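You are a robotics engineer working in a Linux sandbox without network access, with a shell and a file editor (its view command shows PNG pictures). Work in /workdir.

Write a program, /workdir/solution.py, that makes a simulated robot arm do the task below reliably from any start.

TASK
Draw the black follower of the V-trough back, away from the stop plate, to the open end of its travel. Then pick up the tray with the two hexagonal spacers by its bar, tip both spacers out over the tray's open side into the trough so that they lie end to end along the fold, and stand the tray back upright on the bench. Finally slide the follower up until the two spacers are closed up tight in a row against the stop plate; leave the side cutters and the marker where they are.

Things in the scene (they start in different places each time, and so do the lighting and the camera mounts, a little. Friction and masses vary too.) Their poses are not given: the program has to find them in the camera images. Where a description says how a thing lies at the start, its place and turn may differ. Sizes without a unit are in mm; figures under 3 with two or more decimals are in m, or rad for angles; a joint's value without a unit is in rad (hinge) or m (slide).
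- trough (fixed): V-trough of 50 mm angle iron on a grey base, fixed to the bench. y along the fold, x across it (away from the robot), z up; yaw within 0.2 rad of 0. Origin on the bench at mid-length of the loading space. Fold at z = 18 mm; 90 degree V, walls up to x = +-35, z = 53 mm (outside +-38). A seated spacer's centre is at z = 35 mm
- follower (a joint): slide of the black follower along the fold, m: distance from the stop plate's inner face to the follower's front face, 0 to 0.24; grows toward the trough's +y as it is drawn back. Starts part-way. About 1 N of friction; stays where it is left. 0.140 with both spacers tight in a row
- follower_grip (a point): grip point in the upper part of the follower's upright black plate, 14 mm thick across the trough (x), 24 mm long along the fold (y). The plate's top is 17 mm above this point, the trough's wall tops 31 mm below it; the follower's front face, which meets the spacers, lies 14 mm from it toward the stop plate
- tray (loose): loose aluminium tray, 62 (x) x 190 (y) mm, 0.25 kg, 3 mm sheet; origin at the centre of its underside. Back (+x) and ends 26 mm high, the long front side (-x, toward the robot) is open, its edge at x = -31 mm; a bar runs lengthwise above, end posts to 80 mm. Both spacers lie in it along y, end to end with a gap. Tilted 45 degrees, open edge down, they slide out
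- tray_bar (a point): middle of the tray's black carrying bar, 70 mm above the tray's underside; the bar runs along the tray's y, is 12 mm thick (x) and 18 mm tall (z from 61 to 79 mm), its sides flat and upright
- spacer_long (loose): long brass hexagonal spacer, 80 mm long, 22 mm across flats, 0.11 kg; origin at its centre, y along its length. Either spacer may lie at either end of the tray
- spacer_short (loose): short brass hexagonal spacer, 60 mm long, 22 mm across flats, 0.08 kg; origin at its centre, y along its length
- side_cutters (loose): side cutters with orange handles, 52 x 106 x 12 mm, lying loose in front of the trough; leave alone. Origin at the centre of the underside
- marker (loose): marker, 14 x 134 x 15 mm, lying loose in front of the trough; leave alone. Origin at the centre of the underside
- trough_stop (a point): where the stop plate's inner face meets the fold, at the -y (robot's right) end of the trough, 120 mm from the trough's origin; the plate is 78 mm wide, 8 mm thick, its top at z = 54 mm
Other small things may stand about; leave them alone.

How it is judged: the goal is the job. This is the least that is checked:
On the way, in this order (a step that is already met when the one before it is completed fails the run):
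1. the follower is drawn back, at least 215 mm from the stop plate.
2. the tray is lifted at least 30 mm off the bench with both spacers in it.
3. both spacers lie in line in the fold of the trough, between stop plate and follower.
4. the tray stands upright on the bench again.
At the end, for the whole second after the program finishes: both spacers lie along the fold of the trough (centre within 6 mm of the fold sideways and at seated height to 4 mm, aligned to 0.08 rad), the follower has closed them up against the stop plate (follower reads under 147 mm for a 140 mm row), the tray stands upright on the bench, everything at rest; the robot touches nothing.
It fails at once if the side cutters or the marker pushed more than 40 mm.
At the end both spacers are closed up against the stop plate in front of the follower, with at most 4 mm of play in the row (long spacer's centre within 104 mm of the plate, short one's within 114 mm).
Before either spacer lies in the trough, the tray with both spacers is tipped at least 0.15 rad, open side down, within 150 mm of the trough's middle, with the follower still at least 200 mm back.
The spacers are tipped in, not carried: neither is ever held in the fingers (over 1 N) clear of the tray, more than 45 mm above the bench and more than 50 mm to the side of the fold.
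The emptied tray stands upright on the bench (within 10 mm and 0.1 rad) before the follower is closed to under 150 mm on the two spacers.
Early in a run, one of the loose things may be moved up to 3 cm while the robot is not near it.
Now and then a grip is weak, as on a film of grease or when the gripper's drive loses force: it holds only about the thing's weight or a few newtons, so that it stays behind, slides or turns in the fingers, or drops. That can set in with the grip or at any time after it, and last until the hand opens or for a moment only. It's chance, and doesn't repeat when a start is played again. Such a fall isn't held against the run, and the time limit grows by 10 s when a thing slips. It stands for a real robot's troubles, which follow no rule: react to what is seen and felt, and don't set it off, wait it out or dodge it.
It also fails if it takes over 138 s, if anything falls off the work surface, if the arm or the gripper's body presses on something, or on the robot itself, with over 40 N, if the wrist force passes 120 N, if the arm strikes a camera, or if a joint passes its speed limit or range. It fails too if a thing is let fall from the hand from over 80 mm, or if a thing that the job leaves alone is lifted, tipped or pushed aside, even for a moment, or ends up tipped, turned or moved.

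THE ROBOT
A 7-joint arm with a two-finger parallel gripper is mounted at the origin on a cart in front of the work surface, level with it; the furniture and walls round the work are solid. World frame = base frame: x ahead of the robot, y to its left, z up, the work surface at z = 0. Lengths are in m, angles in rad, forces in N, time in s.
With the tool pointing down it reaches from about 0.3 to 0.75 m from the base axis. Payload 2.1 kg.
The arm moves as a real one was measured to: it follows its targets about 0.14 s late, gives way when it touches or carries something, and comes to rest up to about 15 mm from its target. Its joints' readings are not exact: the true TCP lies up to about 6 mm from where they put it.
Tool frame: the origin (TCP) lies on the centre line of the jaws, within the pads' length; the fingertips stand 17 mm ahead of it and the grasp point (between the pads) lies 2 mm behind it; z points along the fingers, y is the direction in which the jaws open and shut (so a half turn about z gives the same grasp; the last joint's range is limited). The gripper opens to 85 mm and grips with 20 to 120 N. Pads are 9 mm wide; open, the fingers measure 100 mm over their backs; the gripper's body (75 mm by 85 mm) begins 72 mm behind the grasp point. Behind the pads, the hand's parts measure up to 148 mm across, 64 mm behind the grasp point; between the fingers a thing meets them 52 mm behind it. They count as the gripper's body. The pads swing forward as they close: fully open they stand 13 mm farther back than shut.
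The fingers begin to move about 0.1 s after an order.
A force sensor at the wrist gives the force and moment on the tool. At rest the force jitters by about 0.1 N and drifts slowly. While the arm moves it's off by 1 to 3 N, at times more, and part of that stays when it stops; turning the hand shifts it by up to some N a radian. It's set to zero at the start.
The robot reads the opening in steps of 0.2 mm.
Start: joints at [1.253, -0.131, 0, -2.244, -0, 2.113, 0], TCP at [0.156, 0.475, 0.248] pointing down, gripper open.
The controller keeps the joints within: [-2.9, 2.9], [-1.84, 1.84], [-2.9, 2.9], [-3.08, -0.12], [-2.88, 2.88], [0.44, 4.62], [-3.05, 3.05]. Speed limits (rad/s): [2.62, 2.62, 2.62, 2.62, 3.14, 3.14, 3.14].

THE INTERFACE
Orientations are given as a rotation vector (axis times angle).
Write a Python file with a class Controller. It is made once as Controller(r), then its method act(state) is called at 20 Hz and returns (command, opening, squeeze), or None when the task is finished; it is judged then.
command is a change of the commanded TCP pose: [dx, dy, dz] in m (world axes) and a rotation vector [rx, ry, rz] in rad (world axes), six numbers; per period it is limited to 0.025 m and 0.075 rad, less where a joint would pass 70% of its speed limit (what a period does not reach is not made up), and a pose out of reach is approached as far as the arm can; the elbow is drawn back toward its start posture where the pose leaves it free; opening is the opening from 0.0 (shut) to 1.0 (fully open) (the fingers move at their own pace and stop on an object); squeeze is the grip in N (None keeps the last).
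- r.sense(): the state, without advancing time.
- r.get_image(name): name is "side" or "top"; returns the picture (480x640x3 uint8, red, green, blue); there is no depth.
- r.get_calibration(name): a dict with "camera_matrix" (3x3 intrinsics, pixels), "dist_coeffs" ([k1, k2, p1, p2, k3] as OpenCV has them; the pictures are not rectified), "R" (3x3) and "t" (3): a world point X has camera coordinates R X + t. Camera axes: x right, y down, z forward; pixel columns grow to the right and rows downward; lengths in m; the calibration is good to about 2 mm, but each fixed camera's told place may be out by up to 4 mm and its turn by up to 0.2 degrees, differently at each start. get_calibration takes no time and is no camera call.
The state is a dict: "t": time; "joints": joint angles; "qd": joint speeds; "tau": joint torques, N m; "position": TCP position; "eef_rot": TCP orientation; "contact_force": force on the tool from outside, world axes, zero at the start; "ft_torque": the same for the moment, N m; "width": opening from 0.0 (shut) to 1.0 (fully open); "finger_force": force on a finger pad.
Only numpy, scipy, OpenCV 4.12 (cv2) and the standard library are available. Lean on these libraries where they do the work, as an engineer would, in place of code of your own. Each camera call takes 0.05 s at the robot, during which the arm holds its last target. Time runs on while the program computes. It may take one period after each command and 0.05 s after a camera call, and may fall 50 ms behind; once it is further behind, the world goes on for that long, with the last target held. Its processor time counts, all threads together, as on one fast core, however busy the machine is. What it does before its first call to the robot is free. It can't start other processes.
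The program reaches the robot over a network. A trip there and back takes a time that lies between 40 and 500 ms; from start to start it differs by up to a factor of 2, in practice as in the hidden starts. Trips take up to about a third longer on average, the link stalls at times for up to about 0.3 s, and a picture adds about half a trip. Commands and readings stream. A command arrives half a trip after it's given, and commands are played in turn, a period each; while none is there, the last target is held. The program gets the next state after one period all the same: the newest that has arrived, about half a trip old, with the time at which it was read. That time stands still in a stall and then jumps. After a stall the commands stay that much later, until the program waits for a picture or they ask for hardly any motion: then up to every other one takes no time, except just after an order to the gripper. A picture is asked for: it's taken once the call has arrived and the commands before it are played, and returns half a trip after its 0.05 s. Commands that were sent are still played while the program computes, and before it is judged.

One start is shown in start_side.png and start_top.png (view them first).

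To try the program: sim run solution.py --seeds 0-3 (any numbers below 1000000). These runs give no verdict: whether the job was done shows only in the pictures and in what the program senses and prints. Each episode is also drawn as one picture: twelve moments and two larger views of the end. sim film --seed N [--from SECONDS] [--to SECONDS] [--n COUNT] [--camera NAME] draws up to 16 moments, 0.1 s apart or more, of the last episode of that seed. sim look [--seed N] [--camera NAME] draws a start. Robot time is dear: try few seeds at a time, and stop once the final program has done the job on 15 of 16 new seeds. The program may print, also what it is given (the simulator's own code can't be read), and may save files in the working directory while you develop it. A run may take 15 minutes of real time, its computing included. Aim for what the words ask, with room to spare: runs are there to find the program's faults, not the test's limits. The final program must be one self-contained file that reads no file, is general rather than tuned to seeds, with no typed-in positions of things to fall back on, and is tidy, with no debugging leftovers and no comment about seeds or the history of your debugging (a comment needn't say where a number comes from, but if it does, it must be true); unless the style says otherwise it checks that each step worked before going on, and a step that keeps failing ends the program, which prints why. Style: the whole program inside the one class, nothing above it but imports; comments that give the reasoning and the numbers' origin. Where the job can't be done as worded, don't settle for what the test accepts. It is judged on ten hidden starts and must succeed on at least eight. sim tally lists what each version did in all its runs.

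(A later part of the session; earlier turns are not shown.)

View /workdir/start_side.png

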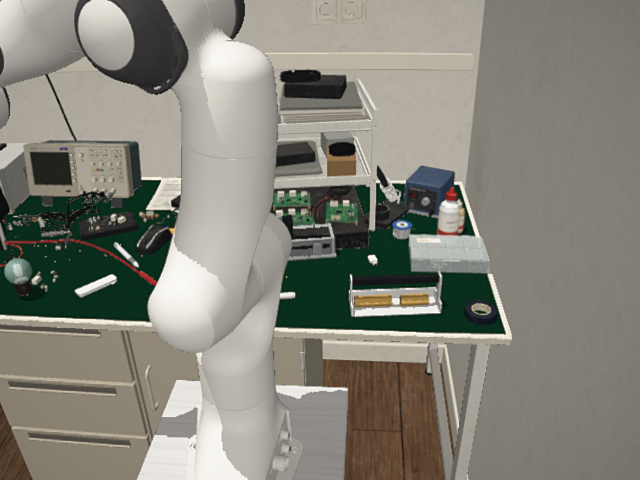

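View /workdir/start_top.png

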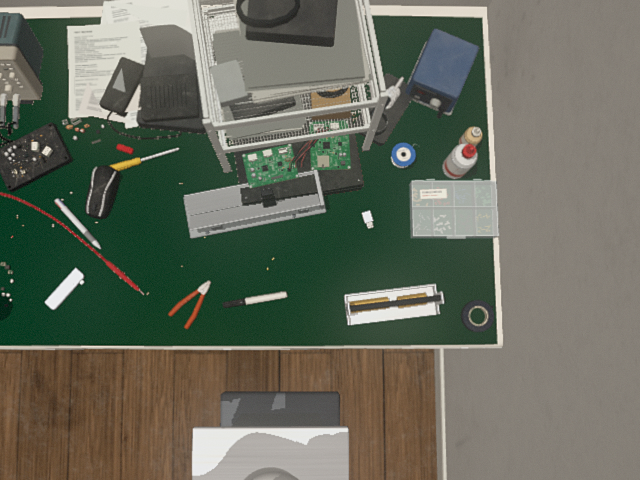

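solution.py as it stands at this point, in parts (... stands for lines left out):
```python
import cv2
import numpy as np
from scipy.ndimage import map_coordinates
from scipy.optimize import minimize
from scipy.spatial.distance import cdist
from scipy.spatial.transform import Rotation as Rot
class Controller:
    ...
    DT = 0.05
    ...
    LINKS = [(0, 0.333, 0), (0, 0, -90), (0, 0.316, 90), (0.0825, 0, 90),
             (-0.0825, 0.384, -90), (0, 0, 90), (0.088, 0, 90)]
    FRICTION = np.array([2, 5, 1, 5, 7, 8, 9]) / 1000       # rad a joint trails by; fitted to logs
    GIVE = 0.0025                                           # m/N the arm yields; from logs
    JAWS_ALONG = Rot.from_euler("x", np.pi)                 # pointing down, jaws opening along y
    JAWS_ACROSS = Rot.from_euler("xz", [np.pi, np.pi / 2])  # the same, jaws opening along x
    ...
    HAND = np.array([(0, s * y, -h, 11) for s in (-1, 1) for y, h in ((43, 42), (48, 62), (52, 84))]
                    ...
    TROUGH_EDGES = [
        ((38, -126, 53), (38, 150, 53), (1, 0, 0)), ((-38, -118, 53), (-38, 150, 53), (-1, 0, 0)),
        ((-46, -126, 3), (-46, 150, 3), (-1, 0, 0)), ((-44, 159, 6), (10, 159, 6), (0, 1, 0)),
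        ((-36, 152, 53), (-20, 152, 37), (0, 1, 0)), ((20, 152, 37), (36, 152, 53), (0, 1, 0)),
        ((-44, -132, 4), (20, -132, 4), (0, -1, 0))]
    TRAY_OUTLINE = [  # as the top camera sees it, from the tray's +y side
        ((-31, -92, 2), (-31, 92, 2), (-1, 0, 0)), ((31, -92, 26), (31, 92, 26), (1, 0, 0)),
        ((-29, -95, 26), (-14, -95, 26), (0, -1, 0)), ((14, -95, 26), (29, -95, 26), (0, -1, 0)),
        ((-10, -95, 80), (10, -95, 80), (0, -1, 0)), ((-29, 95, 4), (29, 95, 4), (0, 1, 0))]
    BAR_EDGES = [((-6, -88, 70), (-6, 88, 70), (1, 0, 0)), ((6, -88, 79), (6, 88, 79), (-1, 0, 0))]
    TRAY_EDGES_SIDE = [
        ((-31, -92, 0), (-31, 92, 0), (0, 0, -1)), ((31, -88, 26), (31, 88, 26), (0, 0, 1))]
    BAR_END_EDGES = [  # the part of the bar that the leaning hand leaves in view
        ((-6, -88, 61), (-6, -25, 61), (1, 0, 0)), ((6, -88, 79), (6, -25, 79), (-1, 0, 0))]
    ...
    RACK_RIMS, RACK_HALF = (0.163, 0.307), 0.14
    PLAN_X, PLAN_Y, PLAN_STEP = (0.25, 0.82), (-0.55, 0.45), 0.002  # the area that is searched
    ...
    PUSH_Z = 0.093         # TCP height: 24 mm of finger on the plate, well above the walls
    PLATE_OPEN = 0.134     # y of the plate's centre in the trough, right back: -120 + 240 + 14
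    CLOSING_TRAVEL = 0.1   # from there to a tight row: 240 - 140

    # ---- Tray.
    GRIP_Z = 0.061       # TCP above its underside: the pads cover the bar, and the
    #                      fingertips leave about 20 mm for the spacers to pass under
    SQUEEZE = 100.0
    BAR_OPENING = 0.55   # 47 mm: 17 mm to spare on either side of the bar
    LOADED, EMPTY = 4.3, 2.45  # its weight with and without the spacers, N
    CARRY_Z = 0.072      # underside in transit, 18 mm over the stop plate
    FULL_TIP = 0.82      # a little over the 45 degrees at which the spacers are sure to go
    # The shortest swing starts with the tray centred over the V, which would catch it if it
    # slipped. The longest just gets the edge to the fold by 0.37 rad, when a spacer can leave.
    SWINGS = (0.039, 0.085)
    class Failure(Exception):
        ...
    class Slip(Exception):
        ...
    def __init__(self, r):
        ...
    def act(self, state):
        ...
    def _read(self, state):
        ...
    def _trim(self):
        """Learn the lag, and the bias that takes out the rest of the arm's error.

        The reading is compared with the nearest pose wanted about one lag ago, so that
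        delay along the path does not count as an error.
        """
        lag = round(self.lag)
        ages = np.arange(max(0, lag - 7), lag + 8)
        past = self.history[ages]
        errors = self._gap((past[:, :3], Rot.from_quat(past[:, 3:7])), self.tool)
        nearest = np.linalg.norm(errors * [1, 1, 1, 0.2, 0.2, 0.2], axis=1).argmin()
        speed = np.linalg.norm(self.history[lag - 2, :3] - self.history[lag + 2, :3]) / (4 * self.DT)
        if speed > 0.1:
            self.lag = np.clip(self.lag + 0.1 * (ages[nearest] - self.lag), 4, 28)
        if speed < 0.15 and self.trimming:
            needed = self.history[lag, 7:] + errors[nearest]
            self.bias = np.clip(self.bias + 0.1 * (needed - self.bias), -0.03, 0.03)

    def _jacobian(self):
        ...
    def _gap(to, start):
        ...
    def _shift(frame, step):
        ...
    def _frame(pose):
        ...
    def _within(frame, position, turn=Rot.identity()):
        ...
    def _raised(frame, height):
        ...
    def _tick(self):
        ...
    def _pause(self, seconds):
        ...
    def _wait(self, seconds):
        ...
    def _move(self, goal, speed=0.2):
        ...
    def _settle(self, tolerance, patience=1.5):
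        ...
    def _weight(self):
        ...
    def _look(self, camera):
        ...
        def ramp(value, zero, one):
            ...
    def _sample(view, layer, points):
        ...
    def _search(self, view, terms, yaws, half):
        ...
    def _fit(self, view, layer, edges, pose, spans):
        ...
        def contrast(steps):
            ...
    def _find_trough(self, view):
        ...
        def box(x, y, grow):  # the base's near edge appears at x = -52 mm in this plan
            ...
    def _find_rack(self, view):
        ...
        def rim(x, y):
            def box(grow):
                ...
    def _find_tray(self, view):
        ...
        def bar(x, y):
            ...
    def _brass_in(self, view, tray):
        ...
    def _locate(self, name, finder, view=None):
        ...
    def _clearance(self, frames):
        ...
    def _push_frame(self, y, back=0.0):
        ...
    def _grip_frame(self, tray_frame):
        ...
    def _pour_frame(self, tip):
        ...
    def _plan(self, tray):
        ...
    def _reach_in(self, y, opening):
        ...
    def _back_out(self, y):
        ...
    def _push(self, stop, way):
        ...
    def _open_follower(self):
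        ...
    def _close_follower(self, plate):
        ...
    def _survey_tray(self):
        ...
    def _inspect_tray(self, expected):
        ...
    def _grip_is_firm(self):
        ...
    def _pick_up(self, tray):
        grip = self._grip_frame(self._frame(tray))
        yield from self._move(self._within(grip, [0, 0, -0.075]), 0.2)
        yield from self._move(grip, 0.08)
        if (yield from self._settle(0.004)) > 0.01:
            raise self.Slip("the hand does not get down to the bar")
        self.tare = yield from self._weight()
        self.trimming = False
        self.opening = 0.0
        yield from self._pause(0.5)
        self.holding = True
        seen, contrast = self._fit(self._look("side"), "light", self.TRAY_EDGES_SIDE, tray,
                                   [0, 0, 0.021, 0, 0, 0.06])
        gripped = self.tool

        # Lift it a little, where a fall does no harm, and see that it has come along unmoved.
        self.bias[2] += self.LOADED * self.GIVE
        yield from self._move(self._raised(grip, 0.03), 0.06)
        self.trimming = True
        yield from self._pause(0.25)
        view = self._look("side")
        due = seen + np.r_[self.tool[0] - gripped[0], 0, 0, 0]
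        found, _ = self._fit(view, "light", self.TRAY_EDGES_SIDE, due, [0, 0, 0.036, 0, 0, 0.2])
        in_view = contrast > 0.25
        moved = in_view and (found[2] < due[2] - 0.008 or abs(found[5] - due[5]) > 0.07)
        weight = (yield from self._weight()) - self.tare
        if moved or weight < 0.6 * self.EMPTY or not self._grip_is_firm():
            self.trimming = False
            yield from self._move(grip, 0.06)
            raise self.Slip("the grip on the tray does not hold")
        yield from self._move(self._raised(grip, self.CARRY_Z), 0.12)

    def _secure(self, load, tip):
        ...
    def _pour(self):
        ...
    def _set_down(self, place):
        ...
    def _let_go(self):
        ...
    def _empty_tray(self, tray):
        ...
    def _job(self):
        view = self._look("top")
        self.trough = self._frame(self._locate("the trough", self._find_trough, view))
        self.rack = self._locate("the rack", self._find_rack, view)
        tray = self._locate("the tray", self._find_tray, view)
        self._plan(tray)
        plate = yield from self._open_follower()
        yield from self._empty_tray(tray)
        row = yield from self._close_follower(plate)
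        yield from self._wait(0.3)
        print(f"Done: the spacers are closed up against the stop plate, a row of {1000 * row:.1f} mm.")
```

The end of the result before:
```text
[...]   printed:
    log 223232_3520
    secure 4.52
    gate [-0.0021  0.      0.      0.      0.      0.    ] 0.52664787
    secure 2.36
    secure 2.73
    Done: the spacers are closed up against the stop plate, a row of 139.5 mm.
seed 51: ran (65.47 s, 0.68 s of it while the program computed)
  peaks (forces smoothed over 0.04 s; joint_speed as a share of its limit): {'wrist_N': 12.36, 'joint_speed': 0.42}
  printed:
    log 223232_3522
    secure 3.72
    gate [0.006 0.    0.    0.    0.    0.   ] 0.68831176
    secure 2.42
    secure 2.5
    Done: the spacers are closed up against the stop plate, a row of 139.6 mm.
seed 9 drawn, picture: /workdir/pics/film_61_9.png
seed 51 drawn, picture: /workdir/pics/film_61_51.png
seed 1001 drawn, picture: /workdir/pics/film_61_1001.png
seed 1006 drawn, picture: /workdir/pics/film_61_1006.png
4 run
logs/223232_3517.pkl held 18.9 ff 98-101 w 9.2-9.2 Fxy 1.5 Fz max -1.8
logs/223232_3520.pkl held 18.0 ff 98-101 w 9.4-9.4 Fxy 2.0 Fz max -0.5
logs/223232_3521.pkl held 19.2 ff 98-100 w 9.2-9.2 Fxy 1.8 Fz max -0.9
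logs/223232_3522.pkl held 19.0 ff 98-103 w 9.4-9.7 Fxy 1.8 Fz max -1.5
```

```bash
cd /workdir; sim run solution.py --seeds 2000-2007 | tee f1.txt | grep -v drawn
```

```bash
cd /workdir; sim run solution.py --seeds 2008-2015 | tee f2.txt | grep -v drawn; python3 - <<'E'
import cv2,numpy as np,re
fs=re.findall(r'picture: (\S+)',open('/workdir/f1.txt').read()+open('/workdir/f2.txt').read())
A=[cv2.putText(cv2.resize(cv2.imread(f)[675+110:675+350,110:500],None,fx=1.25,fy=1.25,interpolation=cv2.INTER_CUBIC),f[-8:-4],(5,20),0,.6,(0,255,255),2) for f in fs]
cv2.imwrite('/tmp/a.png',np.vstack([np.hstack(A[i:i+4]) for i in range(0,16,4)]))
E
```

View /tmp/a.png

```text
seed 2000: ran (62.02 s, 0.53 s of it while the program computed)
  peaks (forces smoothed over 0.04 s; joint_speed as a share of its limit): {'wrist_N': 13.05, 'joint_speed': 0.51}
  printed:
    Done: the spacers are closed up against the stop plate, a row of 139.9 mm.
seed 2001: ran (61.39 s, 0.54 s of it while the program computed)
  peaks (forces smoothed over 0.04 s; joint_speed as a share of its limit): {'wrist_N': 12.22, 'joint_speed': 0.58}
  printed:
    Done: the spacers are closed up against the stop plate, a row of 139.7 mm.
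seed 2002: ran (68.63 s, 0.57 s of it while the program computed)
  peaks (forces smoothed over 0.04 s; joint_speed as a share of its limit): {'wrist_N': 10.77, 'joint_speed': 0.44}
  printed:
    Done: the spacers are closed up against the stop plate, a row of 140.0 mm.
seed 2003: ran (80.58 s, 0.69 s of it while the program computed)
  peaks (forces smoothed over 0.04 s; joint_speed as a share of its limit): {'wrist_N': 11.76, 'joint_speed': 0.53}
  printed:
    At 26.4 s the grip on the tray does not hold; looking for it again.
    At 48.4 s the tray does not hang firmly; gripping it afresh.
    Done: the spacers are closed up against the stop plate, a row of 139.8 mm.
seed 2004: ran (63.02 s, 0.54 s of it while the program computed)
  peaks (forces smoothed over 0.04 s; joint_speed as a share of its limit): {'wrist_N': 13.09, 'joint_speed': 0.5}
  printed:
    Done: the spacers are closed up against the stop plate, a row of 139.9 mm.
seed 2005: ran (58.99 s, 0.48 s of it while the program computed)
  peaks (forces smoothed over 0.04 s; joint_speed as a share of its limit): {'wrist_N': 10.76, 'joint_speed': 0.62}
  printed:
    Done: the spacers are closed up against the stop plate, a row of 139.8 mm.
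seed 2006: ran (65.08 s, 0.57 s of it while the program computed)
  peaks (forces smoothed over 0.04 s; joint_speed as a share of its limit): {'wrist_N': 9.77, 'joint_speed': 0.5}
  printed:
    Done: the spacers are closed up against the stop plate, a row of 139.9 mm.
seed 2007: ran (61.35 s, 0.5 s of it while the program computed)
  peaks (forces smoothed over 0.04 s; joint_speed as a share of its limit): {'wrist_N': 12.33, 'joint_speed': 0.46}
  printed:
    Done: the spacers are closed up against the stop plate, a row of 139.9 mm.
8 run
```

```text
seed 2008: ran (60.5 s, 0.74 s of it while the program computed)
  peaks (forces smoothed over 0.04 s; joint_speed as a share of its limit): {'wrist_N': 9.48, 'joint_speed': 0.41}
  printed:
    Done: the spacers are closed up against the stop plate, a row of 139.8 mm.
seed 2009: ran (65.46 s, 0.71 s of it while the program computed)
  peaks (forces smoothed over 0.04 s; joint_speed as a share of its limit): {'wrist_N': 11.9, 'joint_speed': 0.48}
  printed:
    Done: the spacers are closed up against the stop plate, a row of 139.9 mm.
seed 2010: ran (76.91 s, 1.02 s of it while the program computed)
  peaks (forces smoothed over 0.04 s; joint_speed as a share of its limit): {'wrist_N': 21.07, 'joint_speed': 0.39}
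  printed:
    At 22.4 s the hand does not get down to the bar; looking for it again.
    Done: the spacers are closed up against the stop plate, a row of 139.6 mm.
seed 2011: ran (63.78 s, 0.64 s of it while the program computed)
  peaks (forces smoothed over 0.04 s; joint_speed as a share of its limit): {'wrist_N': 9.58, 'joint_speed': 0.45}
  printed:
    Done: the spacers are closed up against the stop plate, a row of 140.0 mm.
seed 2012: ran (61.92 s, 0.54 s of it while the program computed)
  peaks (forces smoothed over 0.04 s; joint_speed as a share of its limit): {'wrist_N': 13.6, 'joint_speed': 0.48}
  printed:
    Done: the spacers are closed up against the stop plate, a row of 139.7 mm.
seed 2013: ran (62.35 s, 0.48 s of it while the program computed)
  peaks (forces smoothed over 0.04 s; joint_speed as a share of its limit): {'wrist_N': 11.07, 'joint_speed': 0.61}
  printed:
    Done: the spacers are closed up against the stop plate, a row of 139.9 mm.
seed 2014: ran (64.44 s, 0.6 s of it while the program computed)
  peaks (forces smoothed over 0.04 s; joint_speed as a share of its limit): {'wrist_N': 12.3, 'joint_speed': 0.46}
  printed:
    Done: the spacers are closed up against the stop plate, a row of 139.8 mm.
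seed 2015: ran (60.82 s, 0.61 s of it while the program computed)
  peaks (forces smoothed over 0.04 s; joint_speed as a share of its limit): {'wrist_N': 9.24, 'joint_speed': 0.64}
  printed:
    Done: the spacers are closed up against the stop plate, a row of 139.5 mm.
8 run
```

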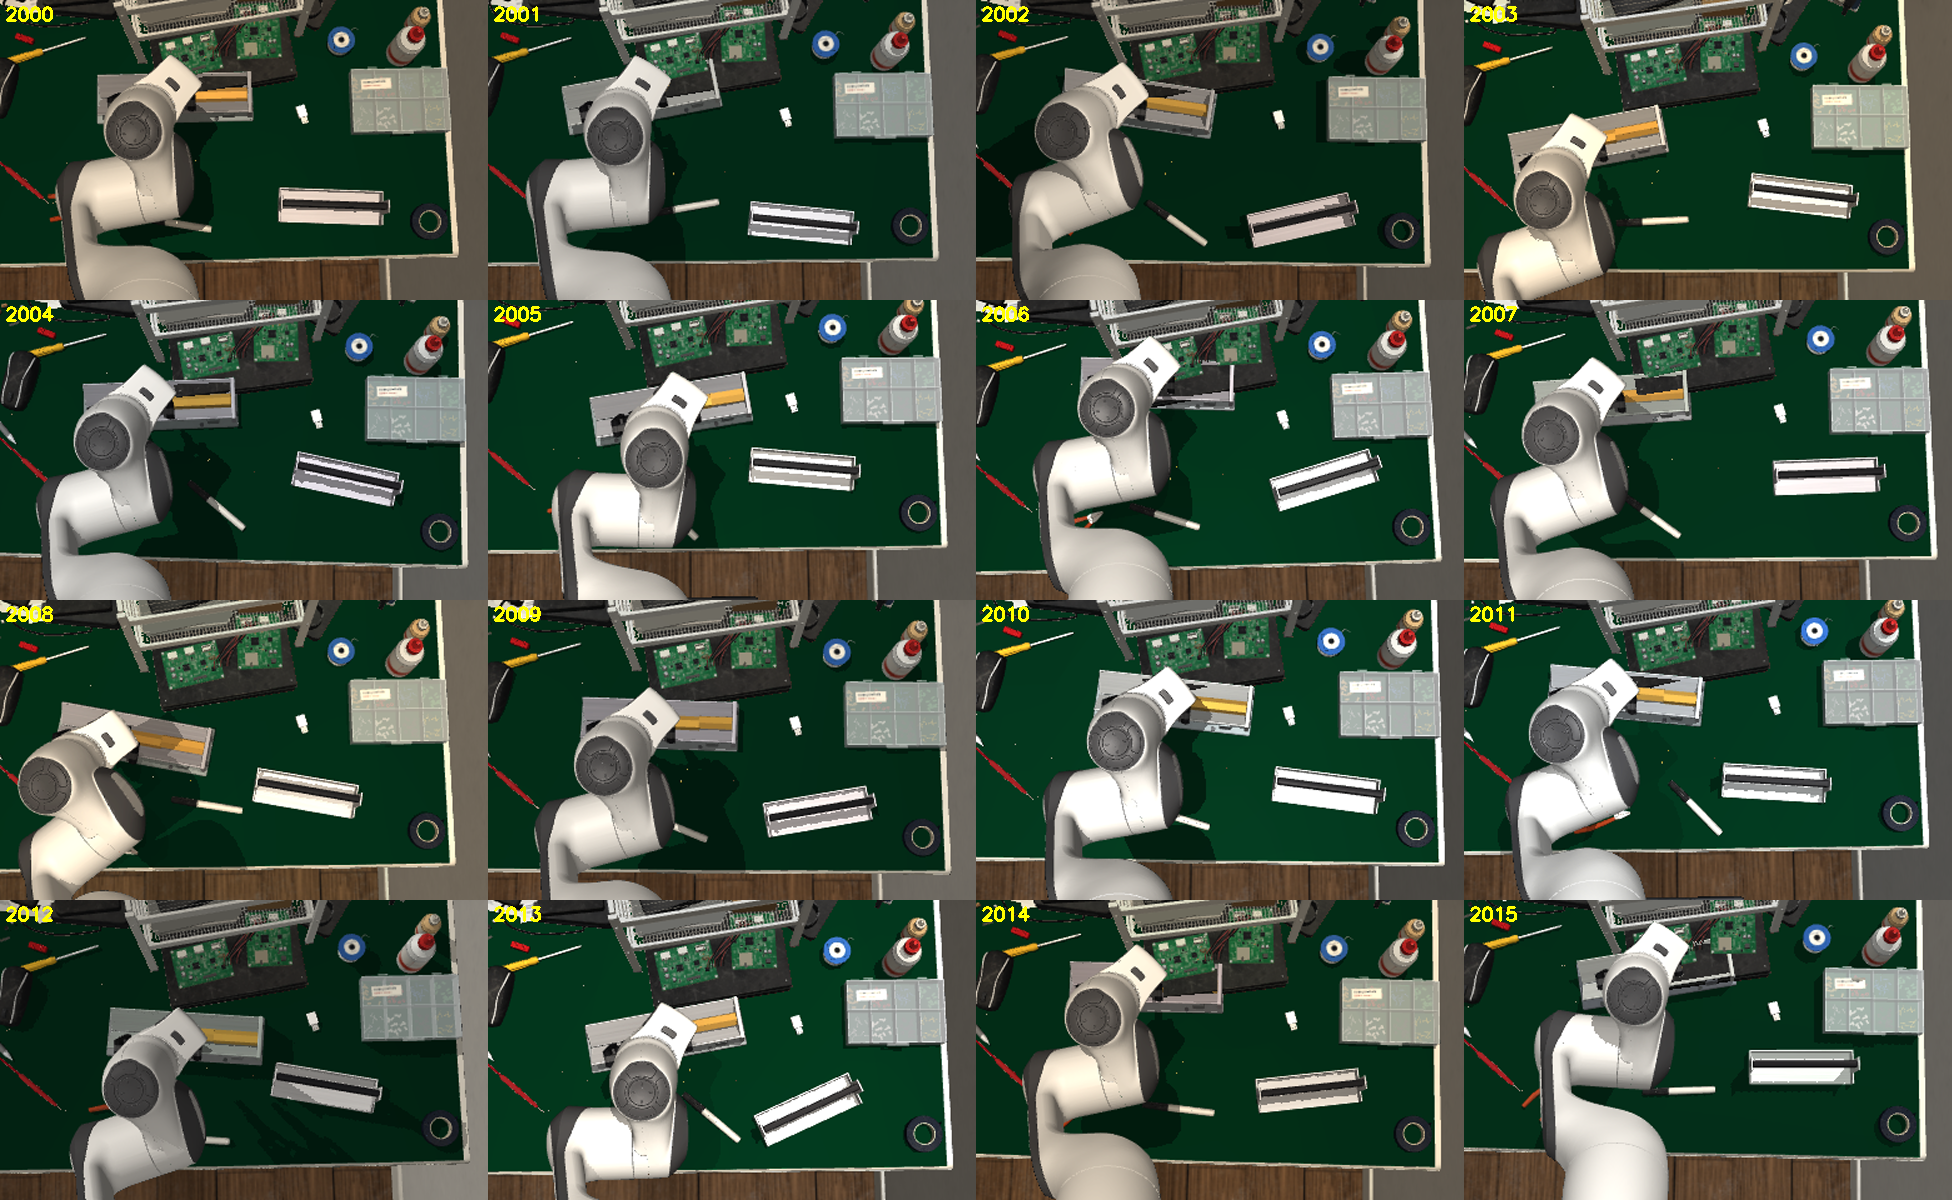

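```bash
cd /workdir; sim film --seed 2010 --from 13 --to 28 --n 16 --camera top; cp $(ls -t pics/part* | head -1) /tmp/a.png; sim film --seed 2010 --from 14 --to 25 --n 12 --camera side; cp $(ls -t pics/part* | head -1) /tmp/b.png;  sim film --seed 2003 --from 23 --to 53 --n 16 --camera side; cp $(ls -t pics/part* | head -1) /tmp/c.png; sim tally | tail -8
```

View /tmp/a.png

View /tmp/b.png

View /tmp/c.png

```text
picture: /workdir/pics/part_2_2010.png
picture: /workdir/pics/part_3_2010.png
picture: /workdir/pics/part_4_2003.png
version 15, dev_b.py: 1 runs, on seeds 107; peak wrist force 15 N, highest fall 2 mm, largest shift of a thing to be left alone 0 mm
version 16, dev_c.py: 1 runs, on seeds 101; peak wrist force 13 N, highest fall 4 mm, largest shift of a thing to be left alone 0 mm
version 17, dev_a.py: 1 runs, on seeds 102; peak wrist force 15 N, highest fall 12 mm, largest shift of a thing to be left alone 0 mm
version 18, dev_d.py: 1 runs, on seeds 100; peak wrist force 16 N, highest fall 6 mm, largest shift of a thing to be left alone 0 mm
version 19, solution.py: 8 runs, on seeds 1000-1007; peak wrist force 14 N, highest fall 6 mm, largest shift of a thing to be left alone 0 mm
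version 20, dev.py: 2 runs, on seeds 1001,1006; peak wrist force 14 N, highest fall 4 mm, largest shift of a thing to be left alone 0 mm
version 21, dev.py: 4 runs, on seeds 9,51,1001,1006; peak wrist force 12 N, highest fall 10 mm, largest shift of a thing to be left alone 0 mm
version 22, solution.py as it stands: 16 runs, on seeds 2000-2015; peak wrist force 21 N, highest fall 10 mm, largest shift of a thing to be left alone 0 mm
```

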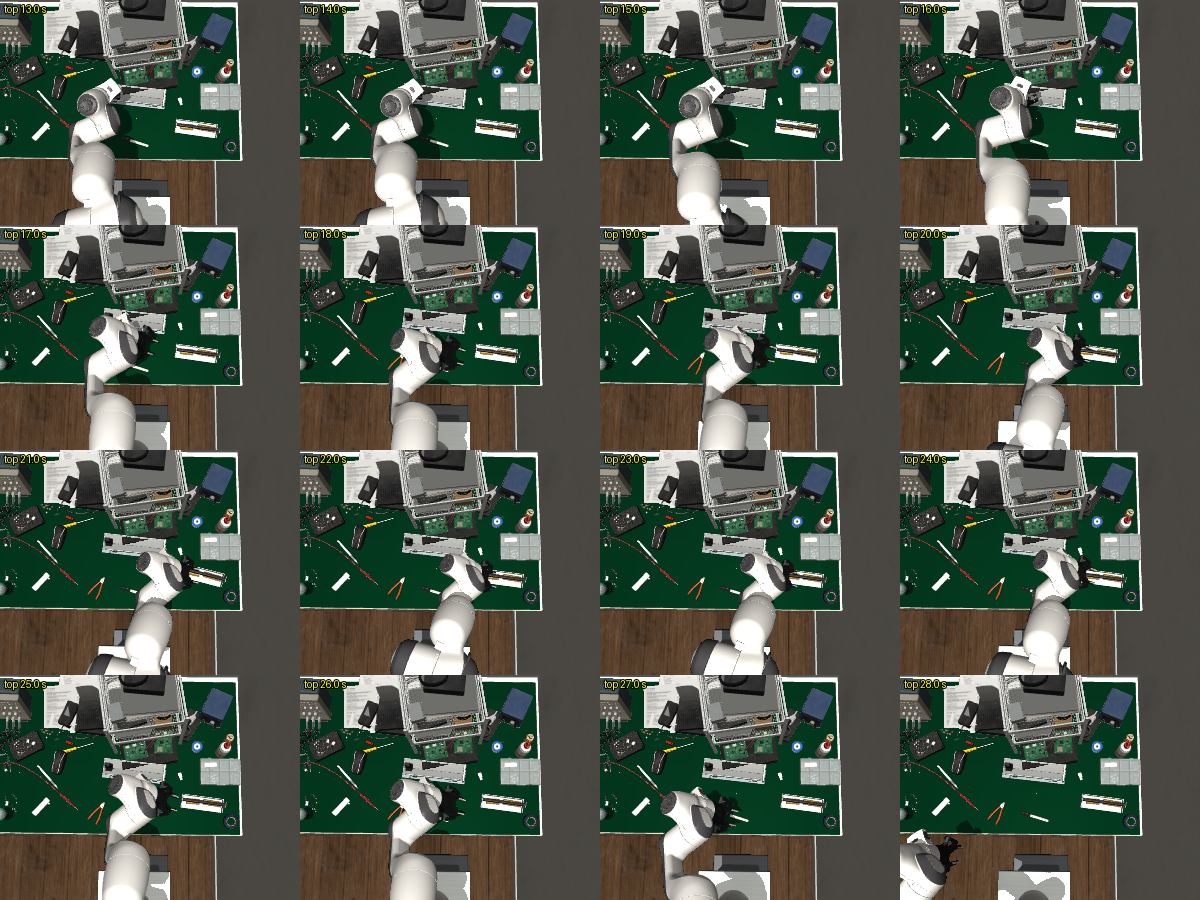

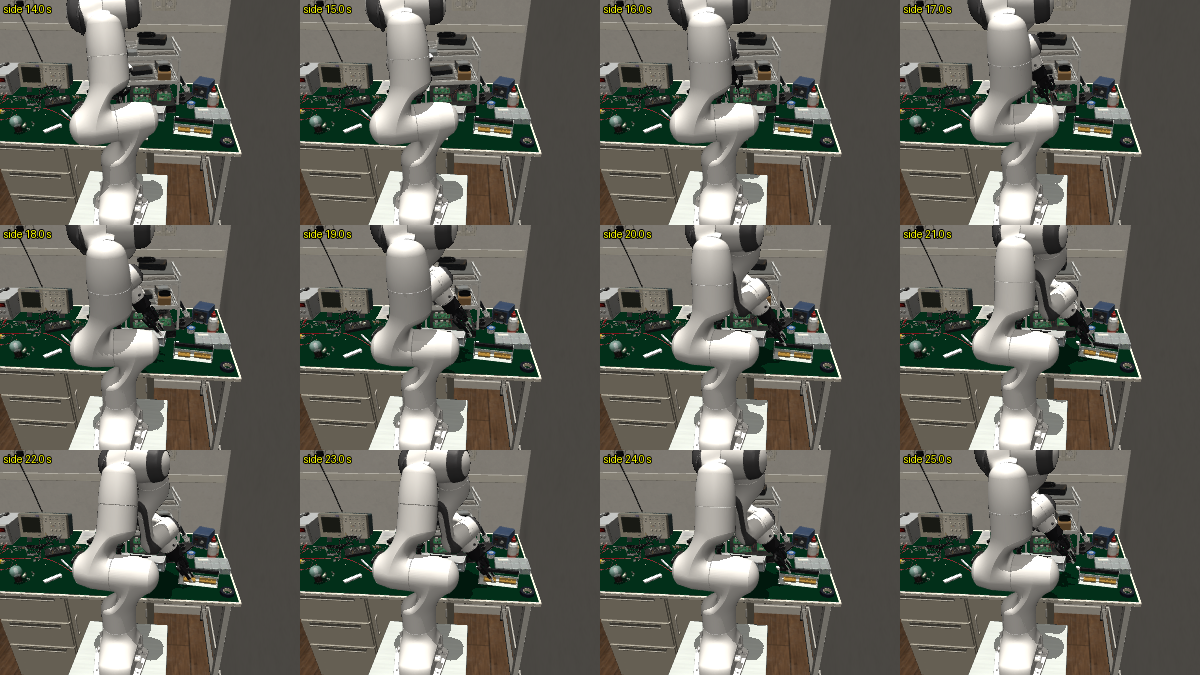

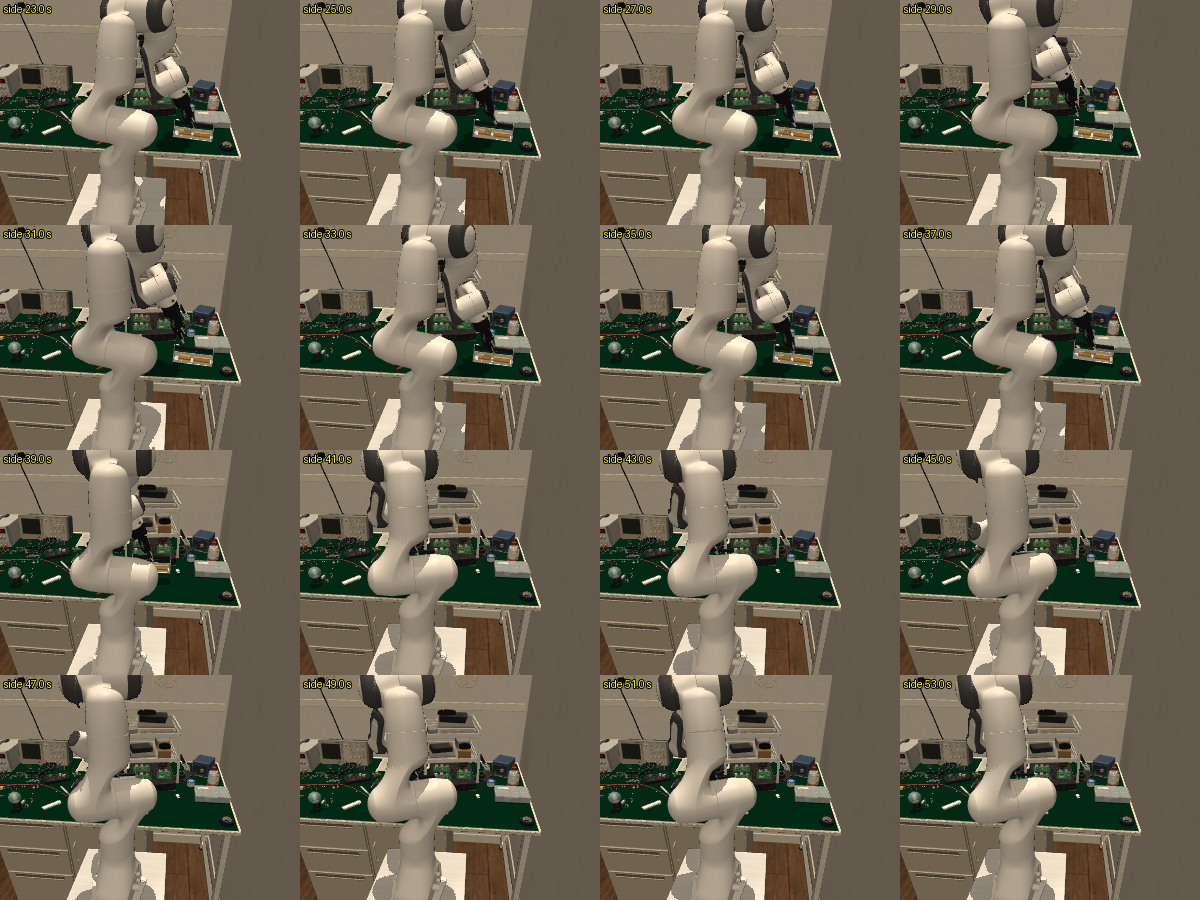

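```bash
cd /workdir; (sed 's/^        return pose if contrast > 0.45.*/        print("tray",pose.round(4),contrast)\n&/; s/^        self._plan(tray)/&; print(self.lean)/' solution.py; cat wrap.txt) > dev.py; sim run dev.py --seeds 2010; f=$(ls -t logs | head -1 | sed 's/.pkl//'); python3 plot.py $f 14 26; python3 - <<E
import pickle
for s in pickle.load(open('logs/$f.pkl','rb'))['st'][::3]:
    if 17.5<s['t']<22.5: print(round(s['t'],1),s['position'].round(3),s['contact_force'].round(1),round(s['width'],2),s['joints'].round(2))
E
```

View /tmp/i.png

```text
seed 2010: ran (23.69 s, 0.65 s of it while the program computed)
  peaks (forces smoothed over 0.04 s; joint_speed as a share of its limit): {'wrist_N': 34.27, 'joint_speed': 0.25}
  printed:
    log 224717_3988
    tray [ 0.4496 -0.2724  0.     -0.1336  0.      0.    ] 0.7150394
    0.65
    tray [ 0.4496 -0.2724  0.     -0.1334  0.      0.    ] 0.7194555
    Stopped at 21.9 s: the hand has run into something
seed 2010 drawn, picture: /workdir/pics/film_78_2010.png
1 run
18.1 [ 0.428 -0.119  0.167] [-0.1  0.2 -0.4] 0.55 [ 0.11 -0.07 -0.08 -2.48 -0.76  2.12 -0.89]
18.2 [ 0.428 -0.119  0.167] [ 0.1  0.1 -0.1] 0.55 [ 0.11 -0.07 -0.08 -2.48 -0.76  2.12 -0.89]
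18.4 [ 0.428 -0.119  0.167] [-0.1  0.2 -0.2] 0.55 [ 0.11 -0.07 -0.08 -2.48 -0.76  2.12 -0.89]
18.5 [ 0.428 -0.119  0.167] [ 0.   0.3 -0.2] 0.55 [ 0.11 -0.07 -0.08 -2.48 -0.76  2.12 -0.89]
18.6 [ 0.428 -0.12   0.167] [-0.2  0.8 -0.4] 0.55 [ 0.11 -0.07 -0.08 -2.48 -0.76  2.12 -0.89]
18.8 [ 0.434 -0.133  0.169] [-1.   1.1  0.6] 0.55 [ 0.08 -0.07 -0.08 -2.48 -0.8   2.14 -0.9 ]
19.0 [ 0.439 -0.158  0.162] [-0.3  0.1  0.7] 0.55 [ 0.04 -0.05 -0.1  -2.48 -0.84  2.2  -0.91]
19.1 [ 0.44  -0.189  0.146] [-0.6 -0.7 -0.7] 0.55 [-0.01 -0.01 -0.13 -2.47 -0.89  2.26 -0.92]
19.3 [ 0.443 -0.207  0.136] [-0.8  0.1 -0.2] 0.55 [-0.04  0.03 -0.15 -2.45 -0.92  2.3  -0.93]
19.4 [ 0.446 -0.218  0.129] [ 0.   0.1 -0.2] 0.55 [-0.06  0.06 -0.16 -2.44 -0.93  2.32 -0.93]
19.5 [ 0.447 -0.221  0.126] [-0.1 -0.6 -0.2] 0.55 [-0.06  0.08 -0.16 -2.43 -0.93  2.32 -0.93]
19.7 [ 0.446 -0.224  0.119] [-0.1 -0.1 -0.3] 0.55 [-0.07  0.1  -0.16 -2.42 -0.94  2.33 -0.93]
19.9 [ 0.445 -0.228  0.113] [0.  0.2 0.4] 0.55 [-0.08  0.11 -0.16 -2.42 -0.95  2.35 -0.93]
20.0 [ 0.443 -0.235  0.104] [-0.5 -0.1 -0.1] 0.55 [-0.09  0.13 -0.17 -2.42 -0.97  2.37 -0.92]
20.1 [ 0.442 -0.24   0.097] [-1.   0.1 -0. ] 0.55 [-0.1   0.15 -0.17 -2.42 -0.99  2.38 -0.91]
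20.3 [ 0.445 -0.246  0.096] [-1.1  2.7  6.9] 0.55 [-0.11  0.16 -0.18 -2.41 -1.01  2.4  -0.9 ]
20.5 [ 0.45  -0.255  0.095] [-1.5  3.4 10.6] 0.55 [-0.12  0.18 -0.18 -2.4  -1.04  2.41 -0.88]
20.5 [ 0.452 -0.258  0.095] [-1.7  3.6 11.9] 0.55 [-0.12  0.18 -0.19 -2.39 -1.04  2.42 -0.88]
20.8 [ 0.458 -0.268  0.094] [-2.2  3.8 14.5] 0.55 [-0.13  0.2  -0.19 -2.37 -1.06  2.43 -0.87]
20.9 [ 0.459 -0.269  0.094] [-2.6  3.6 14.9] 0.55 [-0.13  0.21 -0.19 -2.37 -1.06  2.43 -0.87]
21.1 [ 0.459 -0.269  0.094] [-2.7  3.9 15.4] 0.55 [-0.13  0.21 -0.19 -2.37 -1.06  2.43 -0.87]
21.2 [ 0.459 -0.269  0.094] [-2.6  3.8 16.5] 0.55 [-0.13  0.21 -0.19 -2.37 -1.06  2.43 -0.87]
21.4 [ 0.459 -0.269  0.094] [-2.5  3.8 17.8] 0.55 [-0.13  0.21 -0.19 -2.37 -1.06  2.43 -0.87]
21.5 [ 0.459 -0.269  0.094] [-2.2  3.8 20. ] 0.55 [-0.13  0.21 -0.19 -2.37 -1.06  2.43 -0.87]
21.7 [ 0.459 -0.269  0.093] [-3.4  5.2 23.8] 0.55 [-0.13  0.21 -0.19 -2.36 -1.06  2.43 -0.87]
21.8 [ 0.459 -0.269  0.093] [-4.1  5.9 25.9] 0.55 [-0.13  0.21 -0.19 -2.36 -1.06  2.43 -0.87]
```

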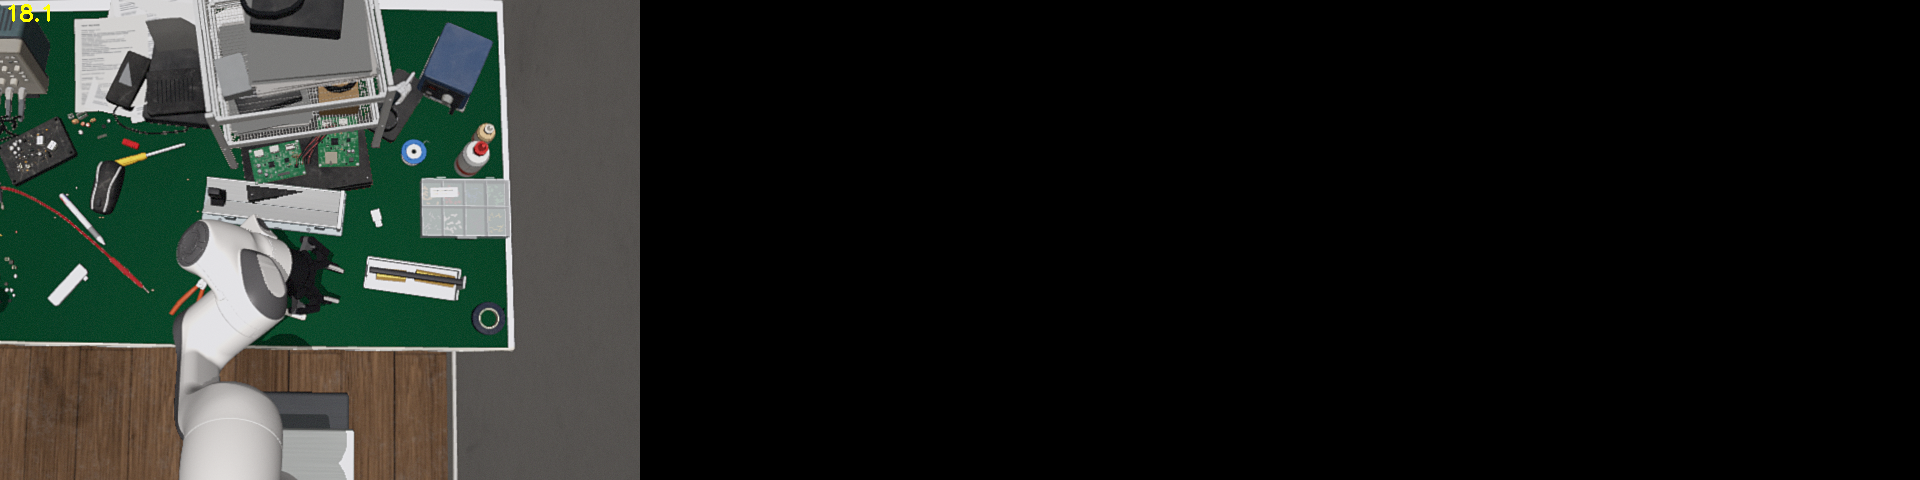

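```bash
cd /workdir; python3 - <<'E'
s=open('solution.py').read()
def sub(a,b):
    global s
    assert a in s,a
    s=s.replace(a,b)
sub("BAR_OPENING = 0.55   # 47 mm: 17 mm to spare on either side of the bar","BAR_OPENING = 0.85   # 72 mm: 30 mm to spare on either side of the bar")
sub('''        if speed < 0.15 and self.trimming:
''','''        resting = self.force[2] > 4  # on top of something: correcting would only press harder
        if speed < 0.15 and self.trimming and not resting:
''')
sub('''[0, 0, -0.075]), 0.2)
''','''[0, 0, -0.075]), 0.2)
        yield from self._settle(0.005, 1.0)
''')
open('solution.py','w').write(s)
E
(sed 's/^        self.tare = yield from self._weight()/        print("at bar",(self.want[0]-self.tool[0]).round(4))\n&/' solution.py; cat wrap.txt) > dev.py; sim run dev.py --seeds 2010,2003; for f in $(ls -t logs | head -2); do python3 - <<E
import pickle,numpy as np
S=pickle.load(open('logs/$f','rb'))['st'];k=[i for i,s in enumerate(S) if s['finger_force']>40][0]
print([(round(s['position'][0]*1e3),round(s['position'][2]*1e3),round(s['contact_force'][2])) for s in S[k-90:k:5]])
E
done
```

```text
seed 2010: ran (62.4 s, 0.53 s of it while the program computed)
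  peaks (forces smoothed over 0.04 s; joint_speed as a share of its limit): {'wrist_N': 11.72, 'joint_speed': 0.4}
  printed:
    log 224840_4044
    at bar [ 0.     -0.0007 -0.0006]
    Done: the spacers are closed up against the stop plate, a row of 139.6 mm.
seed 2003: ran (65.34 s, 0.56 s of it while the program computed)
  peaks (forces smoothed over 0.04 s; joint_speed as a share of its limit): {'wrist_N': 11.46, 'joint_speed': 0.53}
  printed:
    log 224840_4043
    at bar [-0.0007 -0.0008  0.0002]
    Done: the spacers are closed up against the stop plate, a row of 139.8 mm.
seed 2003 drawn, picture: /workdir/pics/film_80_2003.png
seed 2010 drawn, picture: /workdir/pics/film_80_2010.png
2 run
[(438, 159, 0), (443, 135, 0), (447, 125, -1), (449, 124, 0), (450, 124, 0), (453, 125, 0), (454, 124, 0), (454, 123, 0), (455, 122, 0), (455, 121, 0), (455, 121, 0), (453, 112, 0), (451, 97, 0), (449, 76, 0), (449, 65, 0), (450, 62, 0), (451, 62, 0), (451, 62, 0)]
[(437, 160, 0), (438, 144, 0), (444, 134, 0), (447, 131, 0), (448, 131, 0), (450, 131, 0), (453, 131, 0), (454, 130, 0), (455, 130, 0), (456, 129, 0), (455, 126, 0), (452, 115, 0), (451, 99, 0), (450, 75, -1), (451, 62, -1), (453, 61, 0), (453, 61, 0), (454, 61, 0)]
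```

```bash
cd /workdir; sim run solution.py --seeds 3000-3007 | tee f1.txt | grep -v -e drawn -e printed:
```

```bash
cd /workdir; sim run solution.py --seeds 3008-3015 | tee f2.txt | grep -v -e drawn -e printed:; sim tally | tail -1; python3 - <<'E'
import cv2,numpy as np,re
fs=re.findall(r'picture: (\S+)',open('/workdir/f1.txt').read()+open('/workdir/f2.txt').read())
A=[cv2.putText(cv2.resize(cv2.imread(f)[675+110:675+350,110:500],None,fx=1.25,fy=1.25,interpolation=cv2.INTER_CUBIC),f[-8:-4],(5,20),0,.6,(0,255,255),2) for f in fs]
cv2.imwrite('/tmp/a.png',np.vstack([np.hstack(A[i:i+4]) for i in range(0,16,4)]))
E
```

View /tmp/a.png

```text
seed 3000: ran (63.14 s, 0.61 s of it while the program computed)
  peaks (forces smoothed over 0.04 s; joint_speed as a share of its limit): {'wrist_N': 11.01, 'joint_speed': 0.46}
    Done: the spacers are closed up against the stop plate, a row of 139.9 mm.
seed 3001: ran (65.6 s, 0.59 s of it while the program computed)
  peaks (forces smoothed over 0.04 s; joint_speed as a share of its limit): {'wrist_N': 10.31, 'joint_speed': 0.53}
    Done: the spacers are closed up against the stop plate, a row of 140.1 mm.
seed 3002: ran (63.65 s, 0.56 s of it while the program computed)
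  peaks (forces smoothed over 0.04 s; joint_speed as a share of its limit): {'wrist_N': 11.68, 'joint_speed': 0.5}
    Done: the spacers are closed up against the stop plate, a row of 140.1 mm.
seed 3003: ran (76.73 s, 0.75 s of it while the program computed)
  peaks (forces smoothed over 0.04 s; joint_speed as a share of its limit): {'wrist_N': 9.7, 'joint_speed': 0.46}
    At 26.1 s the grip on the tray does not hold; looking for it again.
    Done: the spacers are closed up against the stop plate, a row of 140.0 mm.
seed 3004: ran (66.83 s, 0.47 s of it while the program computed)
  peaks (forces smoothed over 0.04 s; joint_speed as a share of its limit): {'wrist_N': 11.44, 'joint_speed': 0.51}
    Done: the spacers are closed up against the stop plate, a row of 140.1 mm.
seed 3005: ran (80.63 s, 0.62 s of it while the program computed)
  peaks (forces smoothed over 0.04 s; joint_speed as a share of its limit): {'wrist_N': 10.9, 'joint_speed': 0.49}
    At 29.6 s the grip on the tray does not hold; looking for it again.
    Done: the spacers are closed up against the stop plate, a row of 140.0 mm.
seed 3006: ran (63.61 s, 0.47 s of it while the program computed)
  peaks (forces smoothed over 0.04 s; joint_speed as a share of its limit): {'wrist_N': 9.88, 'joint_speed': 0.46}
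    Done: the spacers are closed up against the stop plate, a row of 139.9 mm.
seed 3007: ran (66.68 s, 0.62 s of it while the program computed)
  peaks (forces smoothed over 0.04 s; joint_speed as a share of its limit): {'wrist_N': 12.78, 'joint_speed': 0.5}
    Done: the spacers are closed up against the stop plate, a row of 140.0 mm.
8 run
```

```text
seed 3008: ran (64.31 s, 0.62 s of it while the program computed)
  peaks (forces smoothed over 0.04 s; joint_speed as a share of its limit): {'wrist_N': 12.25, 'joint_speed': 0.49}
    Done: the spacers are closed up against the stop plate, a row of 140.0 mm.
seed 3009: ran (64.15 s, 0.64 s of it while the program computed)
  peaks (forces smoothed over 0.04 s; joint_speed as a share of its limit): {'wrist_N': 9.08, 'joint_speed': 0.41}
    Done: the spacers are closed up against the stop plate, a row of 139.9 mm.
seed 3010: ran (67.07 s, 0.64 s of it while the program computed)
  peaks (forces smoothed over 0.04 s; joint_speed as a share of its limit): {'wrist_N': 9.83, 'joint_speed': 0.42}
    Done: the spacers are closed up against the stop plate, a row of 139.9 mm.
seed 3011: ran (69.8 s, 0.55 s of it while the program computed)
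  peaks (forces smoothed over 0.04 s; joint_speed as a share of its limit): {'wrist_N': 13.2, 'joint_speed': 0.51}
    At 35.4 s the tray does not hang firmly; gripping it afresh.
    Done: the spacers are closed up against the stop plate, a row of 139.8 mm.
seed 3012: ran (65.53 s, 0.56 s of it while the program computed)
  peaks (forces smoothed over 0.04 s; joint_speed as a share of its limit): {'wrist_N': 12.81, 'joint_speed': 0.48}
    Done: the spacers are closed up against the stop plate, a row of 140.0 mm.
seed 3013: ran (66.21 s, 0.53 s of it while the program computed)
  peaks (forces smoothed over 0.04 s; joint_speed as a share of its limit): {'wrist_N': 9.56, 'joint_speed': 0.45}
    Done: the spacers are closed up against the stop plate, a row of 140.1 mm.
seed 3014: ran (61.83 s, 0.47 s of it while the program computed)
  peaks (forces smoothed over 0.04 s; joint_speed as a share of its limit): {'wrist_N': 12.47, 'joint_speed': 0.57}
    Done: the spacers are closed up against the stop plate, a row of 140.0 mm.
seed 3015: ran (67.53 s, 0.78 s of it while the program computed)
  peaks (forces smoothed over 0.04 s; joint_speed as a share of its limit): {'wrist_N': 11.84, 'joint_speed': 0.5}
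    Done: the spacers are closed up against the stop plate, a row of 139.7 mm.
8 run
version 25, solution.py as it stands: 16 runs, on seeds 3000-3015; peak wrist force 13 N, highest fall 8 mm, largest shift of a thing to be left alone 0 mm
```

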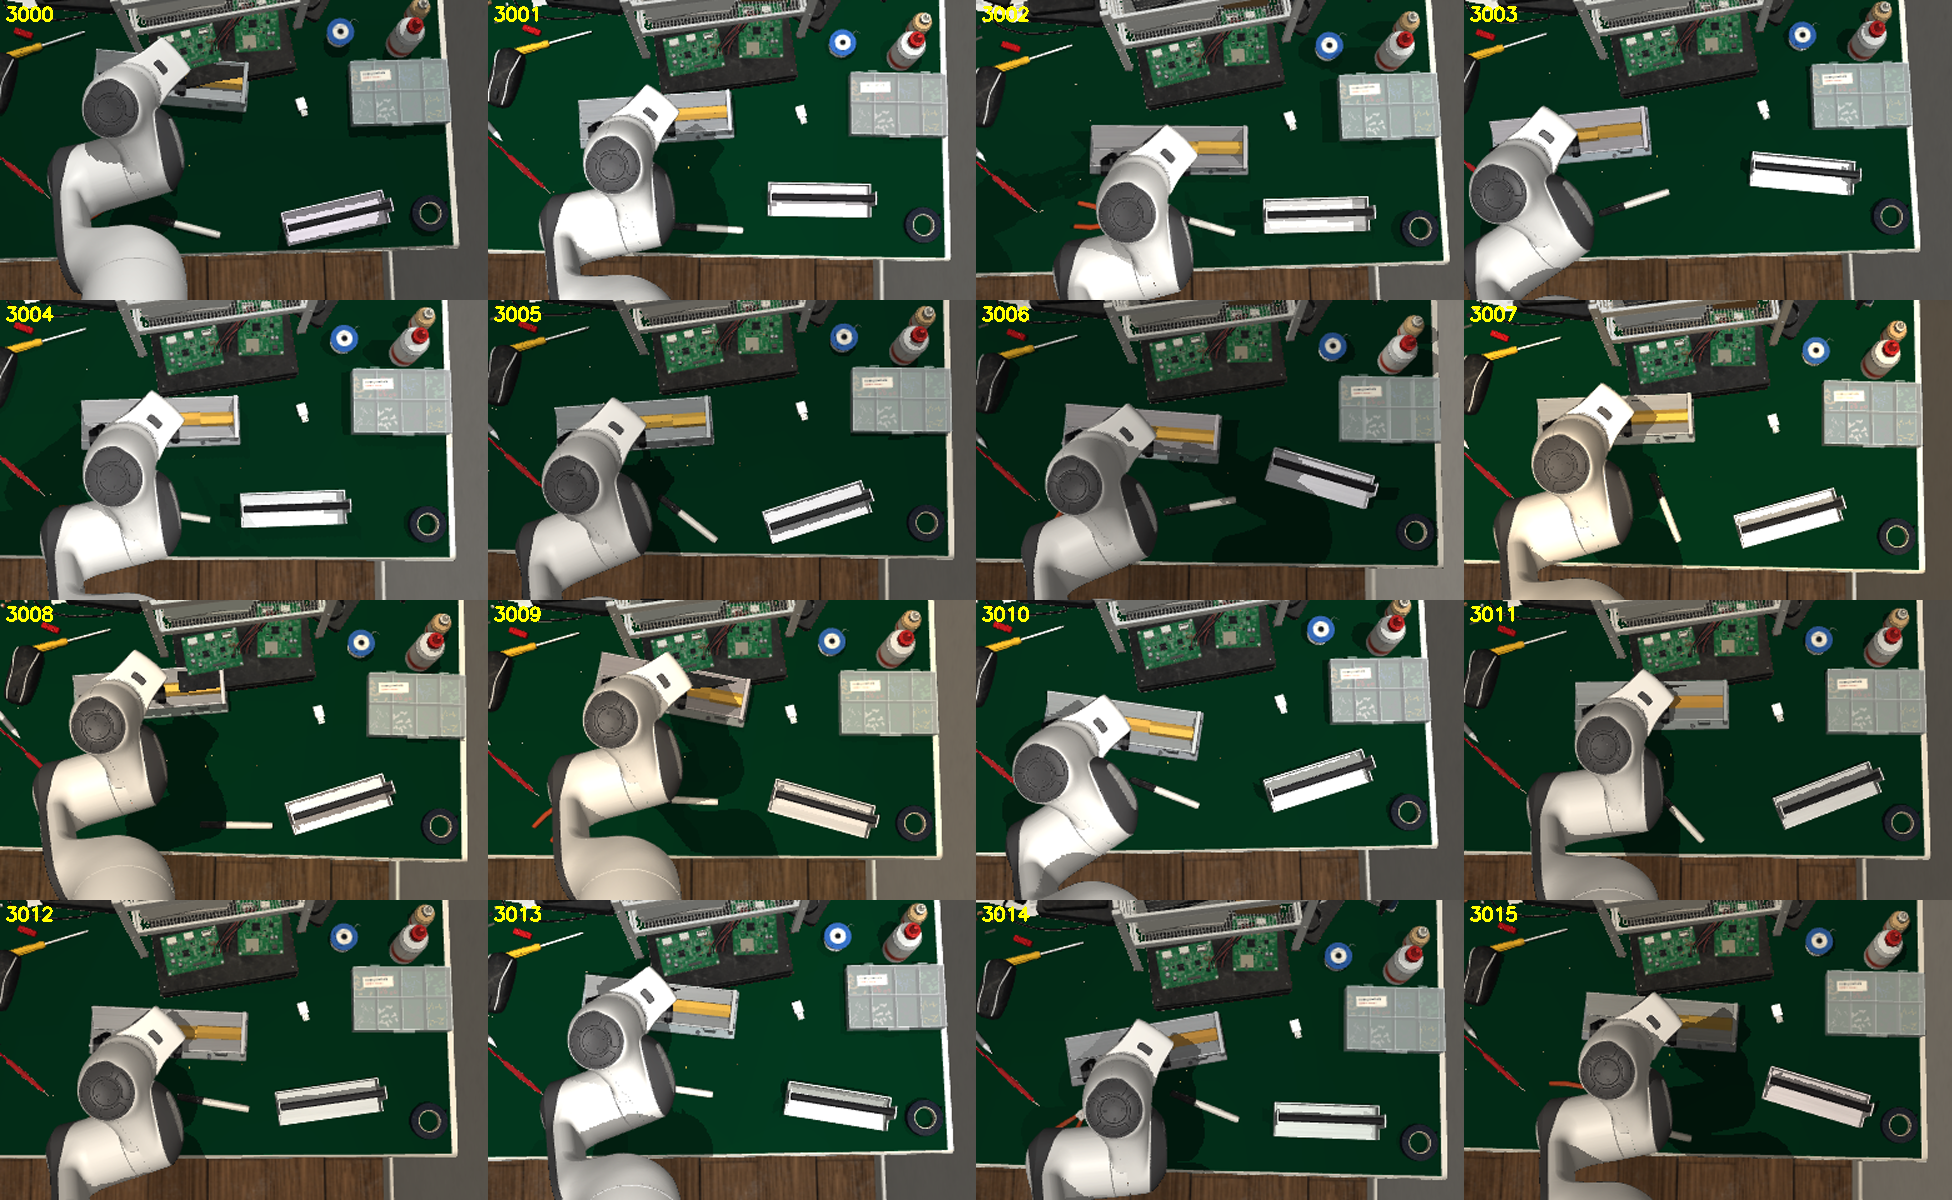

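```bash
cd /workdir; grep -nE "DEV|seed|open\(|pickle" solution.py; grep -n "print(" solution.py; wc -l solution.py
```

```text
110:            print(f"Stopped at {state['t']:.1f} s: {reason}")
435:            print(f"Little room at the rack ({1000 * rooms[self.lean]:.0f} mm); the hand may brush it.")
577:        print(f"At {self.state['t']:.1f} s the tray does not hang firmly; gripping it afresh.")
670:                print(f"At {self.state['t']:.1f} s {reason}; looking for it again.")
687:        print(f"Done: the spacers are closed up against the stop plate, a row of {1000 * row:.1f} mm.")
687 solution.py
```

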